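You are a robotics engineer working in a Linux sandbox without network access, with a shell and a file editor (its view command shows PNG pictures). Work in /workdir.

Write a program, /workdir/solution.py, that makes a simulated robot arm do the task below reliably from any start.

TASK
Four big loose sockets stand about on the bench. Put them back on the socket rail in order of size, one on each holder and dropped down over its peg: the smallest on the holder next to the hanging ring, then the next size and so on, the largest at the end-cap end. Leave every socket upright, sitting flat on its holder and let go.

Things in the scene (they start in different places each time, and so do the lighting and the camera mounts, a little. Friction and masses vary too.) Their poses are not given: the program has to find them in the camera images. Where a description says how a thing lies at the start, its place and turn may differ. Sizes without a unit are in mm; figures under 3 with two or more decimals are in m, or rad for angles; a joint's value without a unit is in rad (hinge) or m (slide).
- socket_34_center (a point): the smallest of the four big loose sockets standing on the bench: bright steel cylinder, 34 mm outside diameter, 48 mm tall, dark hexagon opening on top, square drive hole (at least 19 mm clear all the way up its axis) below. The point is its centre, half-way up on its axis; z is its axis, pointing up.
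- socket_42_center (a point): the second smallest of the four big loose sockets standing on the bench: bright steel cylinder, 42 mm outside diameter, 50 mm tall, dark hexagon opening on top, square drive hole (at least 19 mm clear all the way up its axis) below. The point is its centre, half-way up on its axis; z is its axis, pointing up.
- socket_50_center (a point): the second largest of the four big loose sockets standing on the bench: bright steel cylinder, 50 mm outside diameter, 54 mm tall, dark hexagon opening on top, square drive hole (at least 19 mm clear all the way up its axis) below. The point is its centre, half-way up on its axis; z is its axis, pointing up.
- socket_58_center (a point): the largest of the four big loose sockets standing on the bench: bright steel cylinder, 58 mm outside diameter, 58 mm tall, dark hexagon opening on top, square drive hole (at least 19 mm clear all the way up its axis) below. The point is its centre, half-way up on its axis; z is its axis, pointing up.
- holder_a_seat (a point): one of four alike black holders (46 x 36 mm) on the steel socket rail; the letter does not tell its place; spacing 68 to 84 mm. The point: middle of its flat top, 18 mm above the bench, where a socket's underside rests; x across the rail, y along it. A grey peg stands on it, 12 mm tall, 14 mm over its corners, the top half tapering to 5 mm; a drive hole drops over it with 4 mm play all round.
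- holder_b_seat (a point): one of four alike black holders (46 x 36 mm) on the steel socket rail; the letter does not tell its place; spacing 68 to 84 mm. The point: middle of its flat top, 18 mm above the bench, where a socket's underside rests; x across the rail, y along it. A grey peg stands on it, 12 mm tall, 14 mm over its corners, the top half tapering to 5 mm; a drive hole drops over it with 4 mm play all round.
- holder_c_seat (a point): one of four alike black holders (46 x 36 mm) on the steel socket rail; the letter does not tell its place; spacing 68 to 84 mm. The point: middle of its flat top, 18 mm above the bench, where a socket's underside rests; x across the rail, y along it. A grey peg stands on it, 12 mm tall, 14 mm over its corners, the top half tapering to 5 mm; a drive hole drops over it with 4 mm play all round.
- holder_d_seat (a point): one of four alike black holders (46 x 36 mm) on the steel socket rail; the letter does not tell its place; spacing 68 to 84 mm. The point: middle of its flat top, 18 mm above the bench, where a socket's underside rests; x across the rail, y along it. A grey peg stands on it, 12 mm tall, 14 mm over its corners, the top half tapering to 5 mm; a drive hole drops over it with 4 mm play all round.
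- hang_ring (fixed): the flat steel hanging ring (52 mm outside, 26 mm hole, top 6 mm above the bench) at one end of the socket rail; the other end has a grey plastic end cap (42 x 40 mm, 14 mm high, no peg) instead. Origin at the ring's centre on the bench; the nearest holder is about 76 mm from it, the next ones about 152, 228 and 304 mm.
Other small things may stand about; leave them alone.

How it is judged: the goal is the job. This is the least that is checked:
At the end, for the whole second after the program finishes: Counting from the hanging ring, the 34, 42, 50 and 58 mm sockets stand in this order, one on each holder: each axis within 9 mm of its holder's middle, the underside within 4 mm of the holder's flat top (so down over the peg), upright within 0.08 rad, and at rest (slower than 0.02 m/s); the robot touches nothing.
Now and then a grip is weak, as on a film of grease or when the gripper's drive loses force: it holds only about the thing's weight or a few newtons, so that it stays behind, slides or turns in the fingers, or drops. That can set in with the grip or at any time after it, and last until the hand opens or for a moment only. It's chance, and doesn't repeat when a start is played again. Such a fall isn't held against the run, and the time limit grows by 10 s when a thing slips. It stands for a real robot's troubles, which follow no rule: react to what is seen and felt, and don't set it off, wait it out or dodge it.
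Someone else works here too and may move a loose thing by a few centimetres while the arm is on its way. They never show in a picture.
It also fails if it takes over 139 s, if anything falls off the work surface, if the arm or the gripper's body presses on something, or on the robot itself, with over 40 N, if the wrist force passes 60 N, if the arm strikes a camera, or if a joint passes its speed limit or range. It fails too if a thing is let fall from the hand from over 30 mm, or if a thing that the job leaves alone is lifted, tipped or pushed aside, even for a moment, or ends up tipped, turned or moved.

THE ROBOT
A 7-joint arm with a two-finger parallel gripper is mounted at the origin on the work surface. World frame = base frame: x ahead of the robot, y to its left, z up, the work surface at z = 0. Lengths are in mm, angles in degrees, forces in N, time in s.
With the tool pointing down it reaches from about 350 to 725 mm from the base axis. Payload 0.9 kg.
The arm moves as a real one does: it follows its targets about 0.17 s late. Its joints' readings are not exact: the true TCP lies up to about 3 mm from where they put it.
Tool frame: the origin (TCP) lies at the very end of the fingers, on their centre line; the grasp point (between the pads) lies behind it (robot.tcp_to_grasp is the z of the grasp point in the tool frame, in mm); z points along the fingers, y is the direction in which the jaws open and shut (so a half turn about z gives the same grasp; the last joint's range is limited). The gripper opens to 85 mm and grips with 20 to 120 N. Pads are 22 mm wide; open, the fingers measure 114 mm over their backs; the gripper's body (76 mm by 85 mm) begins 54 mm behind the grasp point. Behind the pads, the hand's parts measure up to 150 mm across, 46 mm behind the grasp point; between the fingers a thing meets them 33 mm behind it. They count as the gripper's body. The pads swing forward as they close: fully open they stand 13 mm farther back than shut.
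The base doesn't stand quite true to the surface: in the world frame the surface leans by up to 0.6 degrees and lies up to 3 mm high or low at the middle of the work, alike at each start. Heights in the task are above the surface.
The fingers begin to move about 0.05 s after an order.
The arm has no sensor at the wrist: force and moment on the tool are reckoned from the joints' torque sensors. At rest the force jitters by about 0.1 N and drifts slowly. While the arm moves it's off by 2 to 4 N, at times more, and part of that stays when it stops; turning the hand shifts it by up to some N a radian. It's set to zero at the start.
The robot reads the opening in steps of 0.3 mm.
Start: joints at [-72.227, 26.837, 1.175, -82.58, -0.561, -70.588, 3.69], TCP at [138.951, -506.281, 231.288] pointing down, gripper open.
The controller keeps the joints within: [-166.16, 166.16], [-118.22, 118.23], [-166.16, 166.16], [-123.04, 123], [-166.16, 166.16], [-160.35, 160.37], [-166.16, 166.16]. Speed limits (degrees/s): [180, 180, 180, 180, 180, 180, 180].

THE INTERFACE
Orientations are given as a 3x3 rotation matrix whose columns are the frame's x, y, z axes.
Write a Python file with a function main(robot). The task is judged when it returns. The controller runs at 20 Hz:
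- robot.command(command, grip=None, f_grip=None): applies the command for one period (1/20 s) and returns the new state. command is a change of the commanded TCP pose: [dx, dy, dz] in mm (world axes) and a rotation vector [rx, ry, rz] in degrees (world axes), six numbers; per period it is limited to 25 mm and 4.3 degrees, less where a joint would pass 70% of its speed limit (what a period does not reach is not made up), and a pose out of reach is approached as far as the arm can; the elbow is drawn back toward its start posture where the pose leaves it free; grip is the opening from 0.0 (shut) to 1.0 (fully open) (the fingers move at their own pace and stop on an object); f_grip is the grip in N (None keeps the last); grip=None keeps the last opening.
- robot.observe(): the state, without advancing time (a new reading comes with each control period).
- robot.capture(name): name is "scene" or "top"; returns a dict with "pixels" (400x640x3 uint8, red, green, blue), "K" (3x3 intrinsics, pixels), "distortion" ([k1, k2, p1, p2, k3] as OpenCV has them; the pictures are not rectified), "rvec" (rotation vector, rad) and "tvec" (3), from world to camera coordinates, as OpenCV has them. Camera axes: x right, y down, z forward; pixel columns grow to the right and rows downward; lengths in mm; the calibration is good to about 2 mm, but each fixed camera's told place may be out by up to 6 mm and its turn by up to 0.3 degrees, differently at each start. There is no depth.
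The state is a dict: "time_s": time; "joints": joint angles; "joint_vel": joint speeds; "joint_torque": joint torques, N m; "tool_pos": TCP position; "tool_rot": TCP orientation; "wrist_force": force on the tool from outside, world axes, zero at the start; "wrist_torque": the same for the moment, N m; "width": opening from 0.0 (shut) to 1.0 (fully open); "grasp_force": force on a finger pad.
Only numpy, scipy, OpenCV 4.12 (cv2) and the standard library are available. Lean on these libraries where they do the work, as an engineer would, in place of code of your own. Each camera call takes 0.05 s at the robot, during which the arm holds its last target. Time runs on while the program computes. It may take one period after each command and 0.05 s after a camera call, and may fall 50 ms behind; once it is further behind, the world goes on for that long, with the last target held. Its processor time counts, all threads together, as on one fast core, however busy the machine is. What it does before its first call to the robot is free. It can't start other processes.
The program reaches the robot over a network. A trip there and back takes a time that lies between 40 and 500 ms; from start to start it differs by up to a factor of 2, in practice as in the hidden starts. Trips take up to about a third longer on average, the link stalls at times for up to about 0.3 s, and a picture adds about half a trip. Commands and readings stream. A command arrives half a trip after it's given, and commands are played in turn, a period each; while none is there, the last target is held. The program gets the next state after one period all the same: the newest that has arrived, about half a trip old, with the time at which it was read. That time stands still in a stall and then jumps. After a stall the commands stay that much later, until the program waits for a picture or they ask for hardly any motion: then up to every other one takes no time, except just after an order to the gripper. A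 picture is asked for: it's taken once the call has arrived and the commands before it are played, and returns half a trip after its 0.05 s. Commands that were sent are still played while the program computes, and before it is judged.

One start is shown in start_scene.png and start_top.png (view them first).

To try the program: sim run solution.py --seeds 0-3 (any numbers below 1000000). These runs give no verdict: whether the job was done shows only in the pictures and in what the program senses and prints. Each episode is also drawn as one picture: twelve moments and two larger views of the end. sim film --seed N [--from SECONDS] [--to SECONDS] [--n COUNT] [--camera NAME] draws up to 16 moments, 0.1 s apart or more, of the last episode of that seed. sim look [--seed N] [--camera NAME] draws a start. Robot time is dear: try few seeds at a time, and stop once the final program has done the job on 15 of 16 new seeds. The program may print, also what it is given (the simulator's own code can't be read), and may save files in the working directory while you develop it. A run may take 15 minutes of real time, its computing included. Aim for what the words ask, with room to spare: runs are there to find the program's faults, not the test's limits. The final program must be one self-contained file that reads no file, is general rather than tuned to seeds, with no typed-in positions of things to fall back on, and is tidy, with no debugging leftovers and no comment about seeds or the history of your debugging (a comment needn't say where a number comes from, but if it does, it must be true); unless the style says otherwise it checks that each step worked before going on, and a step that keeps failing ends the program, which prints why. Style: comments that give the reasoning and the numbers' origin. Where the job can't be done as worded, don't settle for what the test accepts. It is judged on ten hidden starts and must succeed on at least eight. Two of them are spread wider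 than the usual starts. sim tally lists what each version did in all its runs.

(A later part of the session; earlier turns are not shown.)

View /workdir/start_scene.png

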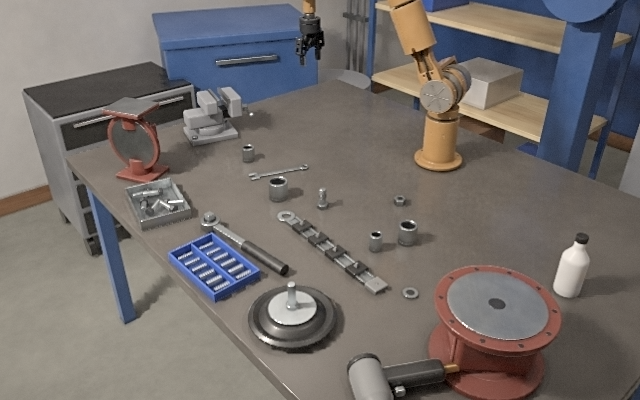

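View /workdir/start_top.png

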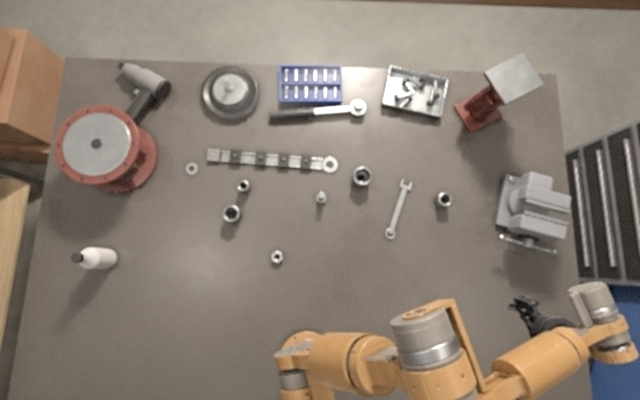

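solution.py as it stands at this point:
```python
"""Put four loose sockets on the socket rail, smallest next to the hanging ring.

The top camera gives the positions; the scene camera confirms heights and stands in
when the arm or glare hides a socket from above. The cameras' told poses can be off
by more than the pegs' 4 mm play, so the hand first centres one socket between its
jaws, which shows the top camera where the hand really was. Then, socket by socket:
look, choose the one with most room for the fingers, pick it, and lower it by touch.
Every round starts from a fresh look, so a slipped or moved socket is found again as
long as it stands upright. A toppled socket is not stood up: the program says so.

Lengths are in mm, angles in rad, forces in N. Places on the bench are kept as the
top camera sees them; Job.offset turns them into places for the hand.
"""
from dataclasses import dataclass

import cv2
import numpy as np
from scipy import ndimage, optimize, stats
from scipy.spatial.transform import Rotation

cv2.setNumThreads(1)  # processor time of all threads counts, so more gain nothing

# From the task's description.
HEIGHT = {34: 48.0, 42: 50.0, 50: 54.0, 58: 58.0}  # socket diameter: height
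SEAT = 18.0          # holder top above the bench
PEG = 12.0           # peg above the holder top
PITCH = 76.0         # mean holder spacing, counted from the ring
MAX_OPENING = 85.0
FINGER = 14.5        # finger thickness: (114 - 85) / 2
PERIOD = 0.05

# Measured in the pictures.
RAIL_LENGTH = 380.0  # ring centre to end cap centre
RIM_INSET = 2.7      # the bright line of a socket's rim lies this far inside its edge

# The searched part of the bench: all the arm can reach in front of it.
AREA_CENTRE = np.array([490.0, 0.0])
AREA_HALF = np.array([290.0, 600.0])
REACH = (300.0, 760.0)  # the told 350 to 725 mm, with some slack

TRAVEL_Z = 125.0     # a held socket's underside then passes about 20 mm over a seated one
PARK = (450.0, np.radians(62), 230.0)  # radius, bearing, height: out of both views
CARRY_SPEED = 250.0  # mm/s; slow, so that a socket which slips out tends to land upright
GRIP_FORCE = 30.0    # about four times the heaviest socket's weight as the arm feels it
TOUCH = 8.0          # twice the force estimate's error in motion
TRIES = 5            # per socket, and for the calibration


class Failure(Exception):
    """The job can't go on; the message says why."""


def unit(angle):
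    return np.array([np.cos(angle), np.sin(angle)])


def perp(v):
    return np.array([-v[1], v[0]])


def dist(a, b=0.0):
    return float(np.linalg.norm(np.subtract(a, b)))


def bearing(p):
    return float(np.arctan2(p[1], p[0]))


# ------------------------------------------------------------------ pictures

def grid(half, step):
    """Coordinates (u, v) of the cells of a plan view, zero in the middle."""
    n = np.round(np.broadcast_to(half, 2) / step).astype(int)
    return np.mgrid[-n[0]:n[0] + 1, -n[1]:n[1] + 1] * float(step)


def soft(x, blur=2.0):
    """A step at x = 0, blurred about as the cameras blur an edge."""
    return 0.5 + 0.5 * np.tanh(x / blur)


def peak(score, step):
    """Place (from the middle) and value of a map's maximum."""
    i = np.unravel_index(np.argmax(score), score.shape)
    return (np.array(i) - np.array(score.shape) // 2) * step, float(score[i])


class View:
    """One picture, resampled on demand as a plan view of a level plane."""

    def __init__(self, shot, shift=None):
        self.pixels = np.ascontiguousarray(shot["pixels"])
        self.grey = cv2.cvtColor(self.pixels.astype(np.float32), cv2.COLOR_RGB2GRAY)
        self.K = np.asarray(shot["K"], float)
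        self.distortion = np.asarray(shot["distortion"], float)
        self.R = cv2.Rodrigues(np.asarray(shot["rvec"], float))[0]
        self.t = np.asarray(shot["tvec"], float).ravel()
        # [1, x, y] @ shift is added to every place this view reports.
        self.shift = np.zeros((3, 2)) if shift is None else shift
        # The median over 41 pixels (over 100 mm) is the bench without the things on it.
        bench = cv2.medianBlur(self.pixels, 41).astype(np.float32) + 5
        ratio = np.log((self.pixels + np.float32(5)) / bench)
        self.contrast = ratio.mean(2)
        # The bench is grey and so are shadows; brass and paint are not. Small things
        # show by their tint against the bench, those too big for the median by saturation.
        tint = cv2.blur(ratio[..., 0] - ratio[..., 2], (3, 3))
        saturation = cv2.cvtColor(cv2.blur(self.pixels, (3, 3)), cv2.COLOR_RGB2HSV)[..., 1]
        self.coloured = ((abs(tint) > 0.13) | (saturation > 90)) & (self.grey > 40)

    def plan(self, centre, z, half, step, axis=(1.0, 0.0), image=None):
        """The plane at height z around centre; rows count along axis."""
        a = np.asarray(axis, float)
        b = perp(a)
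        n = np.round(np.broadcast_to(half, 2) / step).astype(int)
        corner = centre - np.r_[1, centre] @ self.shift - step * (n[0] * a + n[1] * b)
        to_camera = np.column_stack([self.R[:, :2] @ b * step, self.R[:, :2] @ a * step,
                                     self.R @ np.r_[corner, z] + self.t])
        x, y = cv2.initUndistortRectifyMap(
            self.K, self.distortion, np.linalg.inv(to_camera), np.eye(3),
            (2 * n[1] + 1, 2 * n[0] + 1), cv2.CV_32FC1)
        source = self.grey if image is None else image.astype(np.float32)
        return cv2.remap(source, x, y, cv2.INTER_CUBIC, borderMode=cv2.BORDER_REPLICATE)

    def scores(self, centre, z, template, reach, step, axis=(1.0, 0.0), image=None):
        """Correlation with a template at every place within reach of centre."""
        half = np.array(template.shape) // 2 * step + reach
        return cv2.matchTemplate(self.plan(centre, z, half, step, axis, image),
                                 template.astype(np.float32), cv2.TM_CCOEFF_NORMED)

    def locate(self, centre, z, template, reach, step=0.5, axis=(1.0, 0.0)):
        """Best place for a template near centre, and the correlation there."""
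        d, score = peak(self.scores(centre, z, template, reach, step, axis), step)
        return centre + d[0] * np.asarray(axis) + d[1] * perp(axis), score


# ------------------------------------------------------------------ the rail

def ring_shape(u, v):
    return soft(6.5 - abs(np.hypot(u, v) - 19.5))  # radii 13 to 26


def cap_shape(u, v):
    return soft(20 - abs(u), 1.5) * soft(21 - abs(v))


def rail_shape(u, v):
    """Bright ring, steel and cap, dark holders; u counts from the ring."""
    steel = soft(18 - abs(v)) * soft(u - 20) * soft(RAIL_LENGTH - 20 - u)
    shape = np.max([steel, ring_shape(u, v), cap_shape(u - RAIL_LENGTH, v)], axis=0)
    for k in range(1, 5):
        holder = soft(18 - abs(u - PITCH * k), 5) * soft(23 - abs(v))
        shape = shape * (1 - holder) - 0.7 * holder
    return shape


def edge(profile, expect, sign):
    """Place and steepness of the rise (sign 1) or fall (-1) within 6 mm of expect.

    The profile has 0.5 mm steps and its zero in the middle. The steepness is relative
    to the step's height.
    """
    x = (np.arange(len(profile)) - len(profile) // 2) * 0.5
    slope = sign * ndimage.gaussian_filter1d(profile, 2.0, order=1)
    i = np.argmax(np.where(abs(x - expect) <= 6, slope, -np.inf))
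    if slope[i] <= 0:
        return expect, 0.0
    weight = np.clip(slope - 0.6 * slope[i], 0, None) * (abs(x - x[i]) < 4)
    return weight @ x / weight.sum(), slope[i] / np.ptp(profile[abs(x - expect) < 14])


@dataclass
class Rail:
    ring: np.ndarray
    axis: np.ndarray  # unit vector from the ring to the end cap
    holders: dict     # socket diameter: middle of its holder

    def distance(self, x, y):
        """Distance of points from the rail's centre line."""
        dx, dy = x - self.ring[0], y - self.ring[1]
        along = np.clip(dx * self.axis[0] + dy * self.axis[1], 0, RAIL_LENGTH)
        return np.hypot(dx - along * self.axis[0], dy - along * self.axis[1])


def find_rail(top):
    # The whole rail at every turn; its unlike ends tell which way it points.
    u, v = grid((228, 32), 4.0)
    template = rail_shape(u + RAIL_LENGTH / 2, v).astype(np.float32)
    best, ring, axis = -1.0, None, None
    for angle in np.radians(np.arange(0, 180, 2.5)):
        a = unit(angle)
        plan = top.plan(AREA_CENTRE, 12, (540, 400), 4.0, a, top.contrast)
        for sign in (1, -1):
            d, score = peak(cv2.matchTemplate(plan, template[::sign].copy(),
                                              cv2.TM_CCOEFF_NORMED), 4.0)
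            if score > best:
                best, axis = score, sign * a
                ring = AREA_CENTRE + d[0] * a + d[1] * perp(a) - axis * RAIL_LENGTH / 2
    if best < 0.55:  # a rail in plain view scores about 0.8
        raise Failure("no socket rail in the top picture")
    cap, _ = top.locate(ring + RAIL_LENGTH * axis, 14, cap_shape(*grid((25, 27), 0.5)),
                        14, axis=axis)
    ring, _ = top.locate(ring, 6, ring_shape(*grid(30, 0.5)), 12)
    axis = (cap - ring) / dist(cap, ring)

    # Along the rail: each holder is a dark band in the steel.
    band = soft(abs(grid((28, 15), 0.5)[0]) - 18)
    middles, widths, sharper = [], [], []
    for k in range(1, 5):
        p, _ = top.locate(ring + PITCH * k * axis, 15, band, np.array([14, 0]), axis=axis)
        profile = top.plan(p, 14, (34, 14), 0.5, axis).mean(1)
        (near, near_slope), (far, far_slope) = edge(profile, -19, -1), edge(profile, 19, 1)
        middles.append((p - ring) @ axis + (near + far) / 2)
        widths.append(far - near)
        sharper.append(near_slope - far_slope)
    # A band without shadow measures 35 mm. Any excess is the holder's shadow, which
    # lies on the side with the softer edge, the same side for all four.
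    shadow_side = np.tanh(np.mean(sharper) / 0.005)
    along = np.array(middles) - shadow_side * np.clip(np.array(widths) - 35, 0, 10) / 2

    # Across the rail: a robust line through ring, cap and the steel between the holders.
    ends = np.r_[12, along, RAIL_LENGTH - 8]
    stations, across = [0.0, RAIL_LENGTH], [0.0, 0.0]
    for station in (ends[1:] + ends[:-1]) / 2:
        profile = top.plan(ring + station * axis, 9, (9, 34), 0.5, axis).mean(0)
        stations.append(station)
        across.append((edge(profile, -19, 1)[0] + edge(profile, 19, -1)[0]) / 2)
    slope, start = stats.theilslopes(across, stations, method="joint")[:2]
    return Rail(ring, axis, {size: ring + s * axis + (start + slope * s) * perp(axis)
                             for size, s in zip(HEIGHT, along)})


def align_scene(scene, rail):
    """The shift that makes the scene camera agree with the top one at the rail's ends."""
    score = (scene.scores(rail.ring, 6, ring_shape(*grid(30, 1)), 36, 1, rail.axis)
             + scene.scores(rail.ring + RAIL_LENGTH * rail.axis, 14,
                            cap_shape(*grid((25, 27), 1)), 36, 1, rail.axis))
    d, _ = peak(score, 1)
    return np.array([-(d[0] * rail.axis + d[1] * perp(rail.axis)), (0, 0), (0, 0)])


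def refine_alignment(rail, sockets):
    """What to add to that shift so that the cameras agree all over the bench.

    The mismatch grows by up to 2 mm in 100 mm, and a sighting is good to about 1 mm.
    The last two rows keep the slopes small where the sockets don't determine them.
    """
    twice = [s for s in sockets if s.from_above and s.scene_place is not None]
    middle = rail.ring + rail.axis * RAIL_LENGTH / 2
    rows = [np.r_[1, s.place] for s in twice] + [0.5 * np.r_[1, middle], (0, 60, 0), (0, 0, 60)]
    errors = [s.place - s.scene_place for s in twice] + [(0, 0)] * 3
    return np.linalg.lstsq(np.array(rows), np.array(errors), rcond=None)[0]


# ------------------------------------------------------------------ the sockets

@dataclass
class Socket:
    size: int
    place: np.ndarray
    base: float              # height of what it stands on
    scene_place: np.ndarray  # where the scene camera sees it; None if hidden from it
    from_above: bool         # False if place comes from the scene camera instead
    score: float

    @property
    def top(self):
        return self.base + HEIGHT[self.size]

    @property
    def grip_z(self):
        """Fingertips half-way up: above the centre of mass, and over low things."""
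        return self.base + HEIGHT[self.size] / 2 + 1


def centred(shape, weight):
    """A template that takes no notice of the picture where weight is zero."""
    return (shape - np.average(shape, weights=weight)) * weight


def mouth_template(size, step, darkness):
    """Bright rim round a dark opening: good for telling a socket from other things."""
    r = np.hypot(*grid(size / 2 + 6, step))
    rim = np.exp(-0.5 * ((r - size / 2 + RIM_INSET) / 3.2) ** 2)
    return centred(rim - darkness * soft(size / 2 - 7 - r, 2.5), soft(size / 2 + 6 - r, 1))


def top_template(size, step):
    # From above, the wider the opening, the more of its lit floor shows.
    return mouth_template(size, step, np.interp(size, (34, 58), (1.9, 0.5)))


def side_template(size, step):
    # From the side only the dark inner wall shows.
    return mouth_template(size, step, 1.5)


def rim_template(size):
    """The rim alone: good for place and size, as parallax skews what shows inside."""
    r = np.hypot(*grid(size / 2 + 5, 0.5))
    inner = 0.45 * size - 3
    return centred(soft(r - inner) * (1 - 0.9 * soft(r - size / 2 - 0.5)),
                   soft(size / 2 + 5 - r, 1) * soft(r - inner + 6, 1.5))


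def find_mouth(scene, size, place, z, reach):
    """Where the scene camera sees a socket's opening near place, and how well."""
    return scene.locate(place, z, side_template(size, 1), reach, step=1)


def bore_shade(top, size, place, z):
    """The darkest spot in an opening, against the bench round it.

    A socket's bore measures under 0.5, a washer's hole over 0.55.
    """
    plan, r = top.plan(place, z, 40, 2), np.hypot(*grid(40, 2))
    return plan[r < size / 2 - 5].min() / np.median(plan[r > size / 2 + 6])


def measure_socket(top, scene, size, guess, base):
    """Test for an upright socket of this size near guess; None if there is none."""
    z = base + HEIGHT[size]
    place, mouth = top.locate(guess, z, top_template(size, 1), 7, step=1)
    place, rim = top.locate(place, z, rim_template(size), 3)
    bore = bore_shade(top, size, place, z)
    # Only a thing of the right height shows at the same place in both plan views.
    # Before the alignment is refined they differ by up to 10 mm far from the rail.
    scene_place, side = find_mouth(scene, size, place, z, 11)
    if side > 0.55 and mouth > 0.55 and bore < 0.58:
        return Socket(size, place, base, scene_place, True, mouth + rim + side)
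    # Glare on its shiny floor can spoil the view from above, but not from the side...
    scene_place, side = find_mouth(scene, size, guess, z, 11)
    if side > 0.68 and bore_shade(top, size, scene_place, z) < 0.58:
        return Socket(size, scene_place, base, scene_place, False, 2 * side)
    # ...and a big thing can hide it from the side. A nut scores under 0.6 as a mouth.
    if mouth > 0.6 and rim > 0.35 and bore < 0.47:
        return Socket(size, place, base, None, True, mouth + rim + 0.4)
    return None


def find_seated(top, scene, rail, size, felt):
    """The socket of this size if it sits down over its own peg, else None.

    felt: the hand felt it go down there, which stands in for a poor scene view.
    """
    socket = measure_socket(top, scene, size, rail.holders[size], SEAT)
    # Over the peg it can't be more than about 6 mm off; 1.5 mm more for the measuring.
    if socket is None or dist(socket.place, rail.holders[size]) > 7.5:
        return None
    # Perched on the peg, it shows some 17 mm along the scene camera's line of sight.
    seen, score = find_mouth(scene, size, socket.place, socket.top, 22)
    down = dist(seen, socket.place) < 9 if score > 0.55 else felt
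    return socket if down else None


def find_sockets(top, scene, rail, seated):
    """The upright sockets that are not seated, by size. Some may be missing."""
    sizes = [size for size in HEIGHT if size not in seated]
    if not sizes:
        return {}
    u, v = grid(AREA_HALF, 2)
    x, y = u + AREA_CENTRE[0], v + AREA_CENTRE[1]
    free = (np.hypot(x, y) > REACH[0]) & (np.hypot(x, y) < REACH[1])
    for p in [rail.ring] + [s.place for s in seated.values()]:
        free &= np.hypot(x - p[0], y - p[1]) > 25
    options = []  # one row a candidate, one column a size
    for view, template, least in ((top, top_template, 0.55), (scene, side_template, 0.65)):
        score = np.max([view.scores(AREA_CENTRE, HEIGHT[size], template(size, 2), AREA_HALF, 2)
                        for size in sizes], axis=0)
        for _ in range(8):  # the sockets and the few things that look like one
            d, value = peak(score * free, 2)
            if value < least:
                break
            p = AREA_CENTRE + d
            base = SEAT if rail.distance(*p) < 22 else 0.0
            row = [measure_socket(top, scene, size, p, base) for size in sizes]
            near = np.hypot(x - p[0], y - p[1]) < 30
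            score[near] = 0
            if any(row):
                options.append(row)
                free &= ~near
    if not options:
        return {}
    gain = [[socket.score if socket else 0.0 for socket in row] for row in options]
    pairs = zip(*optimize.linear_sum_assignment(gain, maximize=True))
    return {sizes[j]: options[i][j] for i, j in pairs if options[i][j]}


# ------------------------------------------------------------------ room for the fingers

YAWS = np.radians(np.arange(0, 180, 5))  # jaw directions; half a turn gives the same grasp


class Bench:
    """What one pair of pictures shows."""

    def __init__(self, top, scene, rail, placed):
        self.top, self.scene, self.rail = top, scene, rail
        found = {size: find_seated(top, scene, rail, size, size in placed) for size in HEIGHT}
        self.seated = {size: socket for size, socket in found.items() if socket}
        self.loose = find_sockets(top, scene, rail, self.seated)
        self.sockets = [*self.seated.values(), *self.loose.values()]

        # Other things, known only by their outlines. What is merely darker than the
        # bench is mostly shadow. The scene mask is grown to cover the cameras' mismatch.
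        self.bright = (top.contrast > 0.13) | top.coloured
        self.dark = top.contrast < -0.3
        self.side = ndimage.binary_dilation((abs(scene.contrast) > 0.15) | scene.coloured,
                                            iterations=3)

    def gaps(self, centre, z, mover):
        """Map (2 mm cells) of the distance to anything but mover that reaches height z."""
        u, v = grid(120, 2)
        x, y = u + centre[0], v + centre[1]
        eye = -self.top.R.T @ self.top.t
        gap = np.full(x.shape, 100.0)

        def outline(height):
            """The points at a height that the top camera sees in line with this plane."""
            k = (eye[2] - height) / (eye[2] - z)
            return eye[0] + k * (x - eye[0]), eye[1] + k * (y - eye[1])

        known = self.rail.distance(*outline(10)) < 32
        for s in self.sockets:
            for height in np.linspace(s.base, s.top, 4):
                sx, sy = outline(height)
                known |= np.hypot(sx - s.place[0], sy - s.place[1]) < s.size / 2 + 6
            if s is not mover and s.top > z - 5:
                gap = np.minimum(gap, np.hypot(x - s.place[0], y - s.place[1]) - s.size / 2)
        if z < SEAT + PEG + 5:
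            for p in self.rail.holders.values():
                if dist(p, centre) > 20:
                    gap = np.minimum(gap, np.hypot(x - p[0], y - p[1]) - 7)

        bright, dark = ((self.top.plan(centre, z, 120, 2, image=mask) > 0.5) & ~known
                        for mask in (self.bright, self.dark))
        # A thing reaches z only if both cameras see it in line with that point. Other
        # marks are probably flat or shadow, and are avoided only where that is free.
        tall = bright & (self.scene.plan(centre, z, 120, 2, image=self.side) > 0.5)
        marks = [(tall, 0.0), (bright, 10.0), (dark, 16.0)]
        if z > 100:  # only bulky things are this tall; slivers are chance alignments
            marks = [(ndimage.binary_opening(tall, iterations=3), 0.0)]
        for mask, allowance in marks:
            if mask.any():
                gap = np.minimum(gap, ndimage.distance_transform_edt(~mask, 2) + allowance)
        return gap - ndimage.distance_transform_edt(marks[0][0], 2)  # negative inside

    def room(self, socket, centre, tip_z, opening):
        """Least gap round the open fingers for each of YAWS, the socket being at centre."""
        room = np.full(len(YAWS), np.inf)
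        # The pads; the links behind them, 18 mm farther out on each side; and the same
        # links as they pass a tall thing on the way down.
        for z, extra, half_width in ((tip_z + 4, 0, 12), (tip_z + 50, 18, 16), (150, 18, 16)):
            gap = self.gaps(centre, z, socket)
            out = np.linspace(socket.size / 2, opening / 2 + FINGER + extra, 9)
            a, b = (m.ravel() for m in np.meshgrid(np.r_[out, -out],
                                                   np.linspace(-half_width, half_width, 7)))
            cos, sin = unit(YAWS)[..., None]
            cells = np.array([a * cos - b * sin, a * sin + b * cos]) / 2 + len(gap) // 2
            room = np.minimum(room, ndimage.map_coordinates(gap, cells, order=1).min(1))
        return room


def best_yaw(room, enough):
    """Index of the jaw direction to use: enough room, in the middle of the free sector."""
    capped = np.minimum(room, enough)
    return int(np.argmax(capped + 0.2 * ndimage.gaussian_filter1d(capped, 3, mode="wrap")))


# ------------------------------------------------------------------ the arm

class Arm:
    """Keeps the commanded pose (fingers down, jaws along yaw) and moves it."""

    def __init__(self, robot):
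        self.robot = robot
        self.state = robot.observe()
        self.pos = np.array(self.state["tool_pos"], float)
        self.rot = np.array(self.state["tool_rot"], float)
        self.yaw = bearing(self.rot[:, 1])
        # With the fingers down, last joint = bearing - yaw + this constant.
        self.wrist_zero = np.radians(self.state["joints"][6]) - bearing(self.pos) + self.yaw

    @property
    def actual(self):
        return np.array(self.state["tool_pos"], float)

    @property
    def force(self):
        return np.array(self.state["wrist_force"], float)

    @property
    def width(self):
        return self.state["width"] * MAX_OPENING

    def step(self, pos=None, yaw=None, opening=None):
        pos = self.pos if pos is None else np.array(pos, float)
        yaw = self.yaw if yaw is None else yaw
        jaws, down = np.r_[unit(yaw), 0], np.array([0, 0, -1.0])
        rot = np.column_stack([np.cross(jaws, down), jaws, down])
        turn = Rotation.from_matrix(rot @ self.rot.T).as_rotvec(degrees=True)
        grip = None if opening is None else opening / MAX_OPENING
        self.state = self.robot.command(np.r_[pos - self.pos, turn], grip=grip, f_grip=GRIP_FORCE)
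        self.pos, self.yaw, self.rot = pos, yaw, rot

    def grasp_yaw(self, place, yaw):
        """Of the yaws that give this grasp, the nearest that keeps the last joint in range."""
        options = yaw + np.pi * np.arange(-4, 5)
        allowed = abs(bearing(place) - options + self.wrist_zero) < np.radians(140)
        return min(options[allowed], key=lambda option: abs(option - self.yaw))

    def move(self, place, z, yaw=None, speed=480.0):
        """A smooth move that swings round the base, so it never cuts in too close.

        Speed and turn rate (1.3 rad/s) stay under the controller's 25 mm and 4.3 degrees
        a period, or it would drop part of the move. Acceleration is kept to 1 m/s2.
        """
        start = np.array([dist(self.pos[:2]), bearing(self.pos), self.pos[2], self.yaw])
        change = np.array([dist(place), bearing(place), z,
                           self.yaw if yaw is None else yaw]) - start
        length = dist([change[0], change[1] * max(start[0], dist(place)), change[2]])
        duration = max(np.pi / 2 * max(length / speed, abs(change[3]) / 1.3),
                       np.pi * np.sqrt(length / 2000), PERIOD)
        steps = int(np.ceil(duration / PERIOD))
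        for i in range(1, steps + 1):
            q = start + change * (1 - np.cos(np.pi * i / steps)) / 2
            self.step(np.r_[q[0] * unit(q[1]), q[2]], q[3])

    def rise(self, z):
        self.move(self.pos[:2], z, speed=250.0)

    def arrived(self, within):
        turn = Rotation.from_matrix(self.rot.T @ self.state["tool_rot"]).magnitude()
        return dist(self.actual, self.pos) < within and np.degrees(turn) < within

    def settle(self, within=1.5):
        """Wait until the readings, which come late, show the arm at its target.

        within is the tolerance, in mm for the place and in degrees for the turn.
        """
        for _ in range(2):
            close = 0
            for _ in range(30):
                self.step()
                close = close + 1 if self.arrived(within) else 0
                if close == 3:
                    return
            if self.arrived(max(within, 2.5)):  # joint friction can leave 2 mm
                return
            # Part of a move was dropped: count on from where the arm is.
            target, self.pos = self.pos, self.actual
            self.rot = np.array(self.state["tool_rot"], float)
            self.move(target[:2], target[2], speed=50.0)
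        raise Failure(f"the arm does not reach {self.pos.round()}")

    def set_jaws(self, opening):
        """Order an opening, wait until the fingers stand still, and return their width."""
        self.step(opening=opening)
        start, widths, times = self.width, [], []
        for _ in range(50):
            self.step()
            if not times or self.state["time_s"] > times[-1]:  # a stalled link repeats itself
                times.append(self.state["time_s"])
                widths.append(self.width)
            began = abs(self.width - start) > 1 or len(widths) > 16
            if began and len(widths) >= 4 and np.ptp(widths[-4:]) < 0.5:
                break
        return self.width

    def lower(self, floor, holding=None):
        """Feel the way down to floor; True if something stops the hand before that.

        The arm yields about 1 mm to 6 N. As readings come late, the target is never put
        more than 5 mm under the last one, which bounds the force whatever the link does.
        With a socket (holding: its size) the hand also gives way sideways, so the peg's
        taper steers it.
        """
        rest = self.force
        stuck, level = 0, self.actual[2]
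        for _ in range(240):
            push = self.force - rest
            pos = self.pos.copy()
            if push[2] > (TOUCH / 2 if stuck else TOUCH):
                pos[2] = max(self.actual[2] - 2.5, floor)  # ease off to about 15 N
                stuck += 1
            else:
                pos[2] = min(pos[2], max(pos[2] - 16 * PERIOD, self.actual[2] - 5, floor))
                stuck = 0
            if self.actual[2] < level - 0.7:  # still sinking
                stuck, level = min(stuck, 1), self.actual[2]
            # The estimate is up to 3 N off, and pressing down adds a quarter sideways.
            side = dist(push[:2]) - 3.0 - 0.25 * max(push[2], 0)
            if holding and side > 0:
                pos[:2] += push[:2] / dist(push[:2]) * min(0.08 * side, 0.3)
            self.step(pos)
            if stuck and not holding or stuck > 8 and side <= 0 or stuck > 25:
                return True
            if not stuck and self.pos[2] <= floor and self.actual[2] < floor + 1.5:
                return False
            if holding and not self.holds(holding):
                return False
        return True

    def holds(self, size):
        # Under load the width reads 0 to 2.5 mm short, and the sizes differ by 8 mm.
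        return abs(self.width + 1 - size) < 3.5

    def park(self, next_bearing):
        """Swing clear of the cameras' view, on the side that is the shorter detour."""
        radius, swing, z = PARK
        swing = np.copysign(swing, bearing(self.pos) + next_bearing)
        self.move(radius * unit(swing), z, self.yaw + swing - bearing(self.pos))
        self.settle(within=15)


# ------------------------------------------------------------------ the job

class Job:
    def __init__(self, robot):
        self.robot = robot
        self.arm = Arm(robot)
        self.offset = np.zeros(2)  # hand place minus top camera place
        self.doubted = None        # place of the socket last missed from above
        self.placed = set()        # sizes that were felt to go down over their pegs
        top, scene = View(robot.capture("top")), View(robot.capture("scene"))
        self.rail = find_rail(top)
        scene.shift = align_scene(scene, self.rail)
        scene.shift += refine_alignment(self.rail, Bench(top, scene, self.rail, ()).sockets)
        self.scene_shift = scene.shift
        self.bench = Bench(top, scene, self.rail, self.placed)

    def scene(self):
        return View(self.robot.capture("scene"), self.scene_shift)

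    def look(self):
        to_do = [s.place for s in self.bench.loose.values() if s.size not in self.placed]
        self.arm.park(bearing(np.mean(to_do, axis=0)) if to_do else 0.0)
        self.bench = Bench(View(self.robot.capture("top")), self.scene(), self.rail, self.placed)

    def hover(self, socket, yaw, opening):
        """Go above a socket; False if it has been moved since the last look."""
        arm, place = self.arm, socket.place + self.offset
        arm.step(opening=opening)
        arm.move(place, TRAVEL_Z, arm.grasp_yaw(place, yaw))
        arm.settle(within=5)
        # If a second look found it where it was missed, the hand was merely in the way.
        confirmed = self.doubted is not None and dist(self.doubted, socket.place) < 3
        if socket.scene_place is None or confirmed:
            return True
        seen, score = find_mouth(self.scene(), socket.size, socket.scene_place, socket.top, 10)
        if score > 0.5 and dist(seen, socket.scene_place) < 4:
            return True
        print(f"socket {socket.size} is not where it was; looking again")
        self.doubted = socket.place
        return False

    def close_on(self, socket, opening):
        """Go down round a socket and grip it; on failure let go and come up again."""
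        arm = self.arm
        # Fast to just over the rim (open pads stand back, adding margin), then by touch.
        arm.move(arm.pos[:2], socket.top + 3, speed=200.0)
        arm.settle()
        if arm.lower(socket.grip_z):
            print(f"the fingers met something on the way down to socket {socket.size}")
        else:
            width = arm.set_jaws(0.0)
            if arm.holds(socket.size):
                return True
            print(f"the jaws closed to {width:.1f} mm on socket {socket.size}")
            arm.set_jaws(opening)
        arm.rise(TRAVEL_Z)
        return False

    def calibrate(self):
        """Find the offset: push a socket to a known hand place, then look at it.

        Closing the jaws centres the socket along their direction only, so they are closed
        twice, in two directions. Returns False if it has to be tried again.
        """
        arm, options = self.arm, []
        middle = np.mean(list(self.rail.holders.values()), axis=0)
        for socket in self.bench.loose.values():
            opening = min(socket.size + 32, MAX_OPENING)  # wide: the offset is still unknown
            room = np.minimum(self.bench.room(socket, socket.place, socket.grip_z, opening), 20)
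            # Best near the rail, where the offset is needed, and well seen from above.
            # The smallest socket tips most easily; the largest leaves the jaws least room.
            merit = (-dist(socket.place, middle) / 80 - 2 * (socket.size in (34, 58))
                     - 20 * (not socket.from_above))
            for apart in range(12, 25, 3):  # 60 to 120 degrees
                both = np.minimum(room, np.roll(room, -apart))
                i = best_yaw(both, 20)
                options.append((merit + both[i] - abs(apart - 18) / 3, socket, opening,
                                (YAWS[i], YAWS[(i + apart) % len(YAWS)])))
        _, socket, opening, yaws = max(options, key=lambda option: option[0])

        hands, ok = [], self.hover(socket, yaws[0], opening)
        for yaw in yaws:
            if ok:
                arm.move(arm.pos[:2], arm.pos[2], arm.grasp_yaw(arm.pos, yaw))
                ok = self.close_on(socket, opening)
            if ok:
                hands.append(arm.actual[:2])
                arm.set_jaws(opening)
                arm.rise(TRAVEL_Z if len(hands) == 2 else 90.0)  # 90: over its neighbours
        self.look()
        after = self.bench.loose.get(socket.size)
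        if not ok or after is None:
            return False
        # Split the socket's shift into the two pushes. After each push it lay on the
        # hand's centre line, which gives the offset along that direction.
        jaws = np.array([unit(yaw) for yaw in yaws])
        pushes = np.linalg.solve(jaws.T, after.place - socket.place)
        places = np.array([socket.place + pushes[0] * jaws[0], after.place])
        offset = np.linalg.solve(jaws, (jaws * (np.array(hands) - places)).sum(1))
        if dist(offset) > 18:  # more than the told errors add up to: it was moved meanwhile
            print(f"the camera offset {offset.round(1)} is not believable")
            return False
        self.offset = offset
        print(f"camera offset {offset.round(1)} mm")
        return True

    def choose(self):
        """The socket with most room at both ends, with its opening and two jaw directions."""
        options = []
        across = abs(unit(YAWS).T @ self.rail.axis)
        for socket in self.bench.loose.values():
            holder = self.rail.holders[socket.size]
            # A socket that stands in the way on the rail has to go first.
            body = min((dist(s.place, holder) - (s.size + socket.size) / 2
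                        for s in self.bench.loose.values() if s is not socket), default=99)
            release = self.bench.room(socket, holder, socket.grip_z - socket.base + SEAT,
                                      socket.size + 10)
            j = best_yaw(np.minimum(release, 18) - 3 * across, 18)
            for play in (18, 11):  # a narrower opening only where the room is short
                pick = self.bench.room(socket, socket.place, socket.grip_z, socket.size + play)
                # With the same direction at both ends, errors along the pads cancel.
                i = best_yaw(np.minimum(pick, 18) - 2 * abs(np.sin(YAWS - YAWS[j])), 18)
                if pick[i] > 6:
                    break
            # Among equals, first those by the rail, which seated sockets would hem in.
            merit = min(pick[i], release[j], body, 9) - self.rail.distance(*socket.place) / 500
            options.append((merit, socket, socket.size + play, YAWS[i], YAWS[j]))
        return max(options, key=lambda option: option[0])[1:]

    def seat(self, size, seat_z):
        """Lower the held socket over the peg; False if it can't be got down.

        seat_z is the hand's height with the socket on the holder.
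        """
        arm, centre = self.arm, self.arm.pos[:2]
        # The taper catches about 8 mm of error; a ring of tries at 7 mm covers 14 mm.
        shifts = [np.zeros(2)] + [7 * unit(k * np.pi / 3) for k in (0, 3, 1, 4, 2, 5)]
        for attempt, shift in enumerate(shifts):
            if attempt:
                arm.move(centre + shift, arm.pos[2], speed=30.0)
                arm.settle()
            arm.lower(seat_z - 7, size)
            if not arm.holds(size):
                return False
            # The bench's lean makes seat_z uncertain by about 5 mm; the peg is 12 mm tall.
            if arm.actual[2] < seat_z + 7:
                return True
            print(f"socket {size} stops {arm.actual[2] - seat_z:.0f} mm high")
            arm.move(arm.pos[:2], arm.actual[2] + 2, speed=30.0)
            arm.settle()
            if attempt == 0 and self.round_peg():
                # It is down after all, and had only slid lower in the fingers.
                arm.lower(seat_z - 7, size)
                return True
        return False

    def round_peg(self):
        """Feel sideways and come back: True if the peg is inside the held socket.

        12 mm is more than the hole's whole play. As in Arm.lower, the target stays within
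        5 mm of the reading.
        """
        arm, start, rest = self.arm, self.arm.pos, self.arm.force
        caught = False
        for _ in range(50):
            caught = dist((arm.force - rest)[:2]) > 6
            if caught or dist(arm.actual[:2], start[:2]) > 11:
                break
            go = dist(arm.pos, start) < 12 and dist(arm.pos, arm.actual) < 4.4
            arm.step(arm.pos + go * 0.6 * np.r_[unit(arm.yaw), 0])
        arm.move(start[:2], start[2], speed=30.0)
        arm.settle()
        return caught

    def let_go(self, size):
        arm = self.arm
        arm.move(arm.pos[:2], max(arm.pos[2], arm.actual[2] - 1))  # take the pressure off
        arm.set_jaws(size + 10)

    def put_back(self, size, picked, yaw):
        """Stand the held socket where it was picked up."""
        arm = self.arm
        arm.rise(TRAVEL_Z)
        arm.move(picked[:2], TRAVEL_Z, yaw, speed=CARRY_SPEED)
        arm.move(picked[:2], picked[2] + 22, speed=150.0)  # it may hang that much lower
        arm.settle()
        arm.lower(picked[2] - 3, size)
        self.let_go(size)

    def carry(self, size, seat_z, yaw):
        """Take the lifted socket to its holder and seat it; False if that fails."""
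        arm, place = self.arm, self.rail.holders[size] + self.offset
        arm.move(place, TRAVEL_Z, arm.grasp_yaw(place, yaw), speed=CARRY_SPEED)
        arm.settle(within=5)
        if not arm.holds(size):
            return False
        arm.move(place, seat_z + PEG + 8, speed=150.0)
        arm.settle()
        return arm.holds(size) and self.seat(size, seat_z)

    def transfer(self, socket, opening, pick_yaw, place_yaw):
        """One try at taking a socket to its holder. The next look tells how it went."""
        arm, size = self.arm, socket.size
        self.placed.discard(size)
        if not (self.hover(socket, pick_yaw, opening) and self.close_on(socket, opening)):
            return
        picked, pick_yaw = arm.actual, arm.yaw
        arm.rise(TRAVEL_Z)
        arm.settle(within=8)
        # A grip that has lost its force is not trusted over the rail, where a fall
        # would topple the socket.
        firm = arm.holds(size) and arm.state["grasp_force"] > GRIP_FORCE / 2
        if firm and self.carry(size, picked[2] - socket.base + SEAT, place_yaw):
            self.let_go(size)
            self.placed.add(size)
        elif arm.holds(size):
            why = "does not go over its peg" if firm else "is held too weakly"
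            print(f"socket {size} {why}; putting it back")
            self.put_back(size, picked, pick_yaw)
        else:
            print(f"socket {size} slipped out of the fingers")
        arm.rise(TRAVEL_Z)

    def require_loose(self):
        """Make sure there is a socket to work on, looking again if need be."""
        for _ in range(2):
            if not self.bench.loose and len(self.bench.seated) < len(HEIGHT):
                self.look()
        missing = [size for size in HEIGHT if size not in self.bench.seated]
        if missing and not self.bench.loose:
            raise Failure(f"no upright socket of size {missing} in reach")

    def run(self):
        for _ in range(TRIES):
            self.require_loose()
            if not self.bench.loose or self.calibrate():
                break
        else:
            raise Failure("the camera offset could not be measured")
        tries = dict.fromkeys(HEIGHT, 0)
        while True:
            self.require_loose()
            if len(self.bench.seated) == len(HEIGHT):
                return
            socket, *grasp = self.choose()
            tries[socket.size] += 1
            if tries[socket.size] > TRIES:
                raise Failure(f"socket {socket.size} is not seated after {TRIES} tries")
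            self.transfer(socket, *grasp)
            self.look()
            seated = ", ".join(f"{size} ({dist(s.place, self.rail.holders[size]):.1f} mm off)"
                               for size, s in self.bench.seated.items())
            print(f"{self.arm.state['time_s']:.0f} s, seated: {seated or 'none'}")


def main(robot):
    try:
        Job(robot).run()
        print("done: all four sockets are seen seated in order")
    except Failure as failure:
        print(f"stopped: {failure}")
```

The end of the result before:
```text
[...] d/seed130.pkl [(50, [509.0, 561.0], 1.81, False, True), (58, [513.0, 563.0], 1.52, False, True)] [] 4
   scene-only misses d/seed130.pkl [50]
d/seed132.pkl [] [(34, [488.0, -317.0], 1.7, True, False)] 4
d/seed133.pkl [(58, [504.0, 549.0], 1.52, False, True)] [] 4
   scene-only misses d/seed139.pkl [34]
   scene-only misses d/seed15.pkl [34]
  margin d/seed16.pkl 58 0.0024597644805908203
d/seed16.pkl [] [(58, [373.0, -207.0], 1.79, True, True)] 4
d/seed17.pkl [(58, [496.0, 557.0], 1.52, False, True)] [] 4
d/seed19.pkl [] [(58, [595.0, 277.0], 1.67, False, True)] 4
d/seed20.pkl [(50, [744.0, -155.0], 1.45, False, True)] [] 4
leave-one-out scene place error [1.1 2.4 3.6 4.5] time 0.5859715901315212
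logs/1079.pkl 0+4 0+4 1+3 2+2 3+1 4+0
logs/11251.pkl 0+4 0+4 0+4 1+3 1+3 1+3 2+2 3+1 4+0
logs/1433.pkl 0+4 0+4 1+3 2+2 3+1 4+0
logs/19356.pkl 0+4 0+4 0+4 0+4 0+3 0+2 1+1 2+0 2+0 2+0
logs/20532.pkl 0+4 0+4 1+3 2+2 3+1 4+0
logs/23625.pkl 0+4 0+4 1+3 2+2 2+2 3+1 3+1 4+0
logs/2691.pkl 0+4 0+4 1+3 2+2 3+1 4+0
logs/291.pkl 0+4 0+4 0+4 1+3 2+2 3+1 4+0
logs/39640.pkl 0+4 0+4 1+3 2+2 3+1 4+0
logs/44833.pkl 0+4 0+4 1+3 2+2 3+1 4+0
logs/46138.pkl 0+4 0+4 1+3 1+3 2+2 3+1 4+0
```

```bash
cd /workdir; cat > t14.py <<'E'
import pickle,glob
from solution import *
import solution
ms=solution.measure_socket; R=[];F=[]
def feat(top,sc,s):
    pl=sc.plan(s.scene_place,s.top,40,1); r=np.hypot(*grid(40,1)); D=s.size
    ring=pl[abs(r-D/2+RIM_INSET)<1.5]; out=pl[abs(r-D/2-7)<2]
    return (D,ring.mean()/out.mean(),np.percentile(ring,80)/np.median(out),np.median(pl[r<D/2-9])/np.median(out),top.plan(s.scene_place,s.top,D/2,2,image=top.coloured).mean(),find_mouth(sc,D,s.scene_place,s.top,2)[1])
for f in sorted(glob.glob('d/seed*.pkl')):
    d=pickle.load(open(f,'rb')); top,sc=View(d['top'][0]),View(d['scene'][0])
    rail=find_rail(top); s0=sc.shift=align_scene(sc,rail); sc.shift=s0+refine_alignment(rail,Bench(top,sc,rail,()).sockets)
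    got=[]
    def m(*a):
        r=ms(*a); got.append(r); return r
    solution.measure_socket=m; B=Bench(top,sc,rail,()); solution.measure_socket=ms
    F+=[feat(top,sc,r) for r in got if r and r.scene_place is not None and min(dist(r.place,s.place) for s in B.sockets)>20]
    R+=[feat(top,sc,s) for s in B.sockets if s.scene_place is not None]
np.set_printoptions(precision=2,suppress=True); R=np.array(R); print(np.percentile(R,[0,1,5,50,95,100],axis=0)); print(np.array(F)); print(np.percentile(R[R[:,0]==58],[0,5,25,50],axis=0))
E
OMP_NUM_THREADS=1 python3 t14.py
```

```text
[[34.    1.02  1.12 -0.02  0.    0.61]
 [34.    1.15  1.2  -0.    0.    0.65]
 [34.    1.23  1.35  0.03  0.    0.71]
 [50.    1.45  1.61  0.23  0.    0.81]
 [58.    1.92  2.35  0.45  0.    0.88]
 [58.    2.23  2.84  0.54  0.03  0.9 ]]
[[50.    1.04  1.06  0.46  0.85  0.89]
 [58.    1.01  1.03  0.48  0.78  0.72]
 [50.    1.02  1.05  0.48  0.83  0.89]
 [58.    1.01  1.04  0.5   0.81  0.75]
 [42.    1.64  1.72  0.7   0.    0.71]
 [58.    1.    1.    0.87  0.91  0.68]
 [58.    1.01  1.01  0.61  0.78  0.77]
 [58.    1.    1.01  0.47  0.98  0.76]
 [50.    1.02  1.04  0.49  0.76  0.9 ]
 [58.    1.01  1.02  0.51  0.68  0.77]
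 [58.    1.01  1.02  0.65  0.33  0.78]
 [50.    1.03  1.06  0.55  0.81  0.91]
 [58.    1.02  1.04  0.57  0.8   0.76]
 [58.    1.    1.04  0.53  0.81  0.75]
 [50.    1.03  1.04  0.53  0.15  0.91]
 [58.    1.01  1.03  0.55  0.27  0.76]
 [58.    1.    1.04  0.54  0.09  0.76]
 [58.    1.02  1.04  0.58  0.26  0.76]
 [50.    1.52  1.7   0.66  0.    0.72]]
[[58.    1.14  1.35  0.13  0.    0.61]
 [58.    1.29  1.41  0.14  0.    0.74]
 [58.    1.34  1.55  0.23  0.    0.79]
 [58.    1.48  1.61  0.3   0.    0.83]]
```

```bash
cd /workdir; python3 - <<'E'
s=open('solution.py').read()
def rep(a,b,n=1):
    global s
    assert s.count(a)==n,(a,s.count(a))
    s=s.replace(a,b)
rep('''    return scene.locate(place, z, side_template(size, 1), reach, step=1)
''','''    place, score = scene.locate(place, z, side_template(size, 1), reach, step=1)
    # Correlation ignores contrast, so any dark spot would do. Against its surroundings
    # a socket's rim measures over 1.1 and its inside under 0.55.
    plan, r = scene.plan(place, z, 40, 1), np.hypot(*grid(40, 1))
    around = np.median(plan[abs(r - size / 2 - 7) < 2])
    rim = np.percentile(plan[abs(r - size / 2 + RIM_INSET) < 1.5], 80)
    inside = np.median(plan[r < size / 2 - 9])
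    return place, score if rim > 1.09 * around and inside < 0.63 * around else 0.0
''')
rep('''    # ...and a big thing can hide it from the side. A nut scores under 0.6 as a mouth.
    if mouth > 0.6 and''','''    # ...and a big thing can hide it from the side. From above a nut looks much like the
    # smallest socket, which therefore has to score higher.
    if mouth > (0.65 if size == min(HEIGHT) else 0.6) and''')
open('solution.py','w').write(s)
E
OMP_NUM_THREADS=1 python3 t13.py; awk 'length>100' solution.py; (cat solution.py; echo "PLAN=['slid']"; cat inj.txt wrap.txt) > dev.py; sim run dev.py --seeds 1005-1006
```

```text
d/seed00.pkl [] [(34, [544.0, 448.0], 1.7, True, False)] 4
   scene-only misses d/seed02.pkl [58]
d/seed1005.pkl [] [(58, [599.0, 374.0], 1.64, False, True)] 4
d/seed1006.pkl [] [(58, [447.0, -343.0], 1.68, False, True)] 4
   scene-only misses d/seed105.pkl [42]
d/seed113.pkl [] [(34, [554.0, 428.0], 1.7, True, False)] 4
d/seed119.pkl [] [(42, [476.0, 459.0], 1.6, True, False)] 4
   scene-only misses d/seed129.pkl [34]
d/seed132.pkl [] [(34, [488.0, -317.0], 1.7, True, False)] 4
   scene-only misses d/seed139.pkl [34]
   scene-only misses d/seed15.pkl [34]
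  margin d/seed16.pkl 58 0.0024597644805908203
d/seed16.pkl [] [(58, [373.0, -207.0], 1.79, True, True)] 4
d/seed19.pkl [] [(58, [595.0, 277.0], 1.67, False, True)] 4
leave-one-out scene place error [1.1 2.4 3.6 4.5] time 0.6410249508917332
logs/1079.pkl 0+4 0+4 1+3 2+2 3+1 4+0
logs/11251.pkl 0+4 0+4 0+4 1+3 1+3 1+3 2+2 3+1 4+0
logs/1433.pkl 0+4 0+4 1+3 2+2 3+1 4+0
logs/19356.pkl 0+4 0+4 0+4 0+4 0+3 0+2 1+1 2+0 2+0 2+0
logs/20532.pkl 0+4 0+4 1+3 2+2 3+1 4+0
logs/23625.pkl 0+4 0+4 1+3 2+2 2+2 3+1 3+1 4+0
logs/2691.pkl 0+4 0+4 1+3 2+2 3+1 4+0
logs/291.pkl 0+4 0+4 0+3 1+3 2+2 3+1 4+0
logs/39640.pkl 0+4 0+4 1+3 2+2 3+1 4+0
logs/44833.pkl 0+4 0+4 1+3 2+2 3+1 4+0
logs/46138.pkl 0+4 0+4 1+3 1+3 2+2 3+1 4+0
seed 1005: ran (106.85 s, 2.84 s of it while the program computed)
  peaks (forces smoothed over 0.04 s; joint_speed as a share of its limit): {'wrist_N': 22.43, 'joint_speed': 0.38}
  printed:
    camera offset [5.5 6.3] mm
    INJECT slid 34 18.175
    socket 34 stops 10 mm high
      seat 34 True dz 0.5 shift [0. 0.] maxside 10.3 maxz 15.9 q7 -77
      seated 34 off [0.5 0. ] scene [ 0. -1.] 2.03
    39 s, seated: 34 (0.5 mm off)
    INJECT None 50 38.925
    socket 50 stops 7 mm high
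      seat 50 True dz 7.2 shift [0. 0.] maxside 9.1 maxz 16.0 q7 -64
      seated 50 off [ 1. -1.] scene [-1.  1.] 1.68
    59 s, seated: 34 (0.5 mm off), 50 (1.4 mm off)
    INJECT None 42 58.575
    socket 42 slipped out of the fingers
    70 s, seated: 34 (0.5 mm off), 50 (1.4 mm off)
    INJECT None 42 69.6
      seat 42 True dz -1.9 shift [0. 0.] maxside 2.7 maxz 15.8 q7 -26
      seated 42 off [-0.5 -1.5] scene [0. 1.] 2.05
    86 s, seated: 34 (0.5 mm off), 42 (1.6 mm off), 50 (1.4 mm off)
    INJECT None 58 86.4083
      seat 58 True dz 1.4 shift [0. 0.] maxside 2.4 maxz 19.8 q7 71
      seated 58 off [ 1. -1.] scene [0. 0.] 1.65
    105 s, seated: 34 (0.5 mm off), 42 (1.6 mm off), 50 (1.0 mm off), 58 (1.4 mm off)
    done: all four sockets are seen seated in order
    log 11567
seed 1006: ran (113.87 s, 4.27 s of it while the program computed)
  peaks (forces smoothed over 0.04 s; joint_speed as a share of its limit): {'wrist_N': 23.72, 'joint_speed': 0.51}; upsets: ['socket_34 was moved 27 mm at 3.9 s']
  printed:
    socket 34 is not where it was; looking again
    camera offset [1.5 0. ] mm
    INJECT slid 34 24.4167
    socket 34 slipped out of the fingers
    34 s, seated: none
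    INJECT None 34 34.2
      seat 34 True dz 1.6 shift [0. 0.] maxside 4.6 maxz 20.0 q7 -83
      seated 34 off [ 3.  -1.5] scene [ 0. -2.] 1.91
    50 s, seated: 34 (3.4 mm off)
    INJECT None 50 49.5833
      seat 50 True dz -0.8 shift [0. 0.] maxside 5.8 maxz 23.0 q7 111
      seated 50 off [4.5 1.5] scene [-2. -1.] 1.93
    66 s, seated: 34 (3.4 mm off), 50 (4.7 mm off)
    INJECT None 58 66.45
    socket 58 slipped out of the fingers
    78 s, seated: 34 (3.4 mm off), 50 (4.3 mm off)
    INJECT None 58 77.925
      seat 58 True dz -1.9 shift [0. 0.] maxside 4.1 maxz 17.0 q7 90
      seated 58 off [0.5 3.5] scene [-1.  0.] 1.88
    96 s, seated: 34 (3.4 mm off), 50 (4.1 mm off), 58 (3.5 mm off)
    INJECT None 42 95.5167
      seat 42 True dz 2.9 shift [0. 0.] maxside 5.1 maxz 20.5 q7 105
      seated 42 off [ 3.  -1.5] scene [-2. -1.] 2.08
    112 s, seated: 34 (3.4 mm off), 42 (3.4 mm off), 50 (4.1 mm off), 58 (3.5 mm off)
    done: all four sockets are seen seated in order
    log 28013
seed 1005 drawn, picture: /workdir/pics/film_86_1005.png
seed 1006 drawn, picture: /workdir/pics/film_86_1006.png
2 run
```

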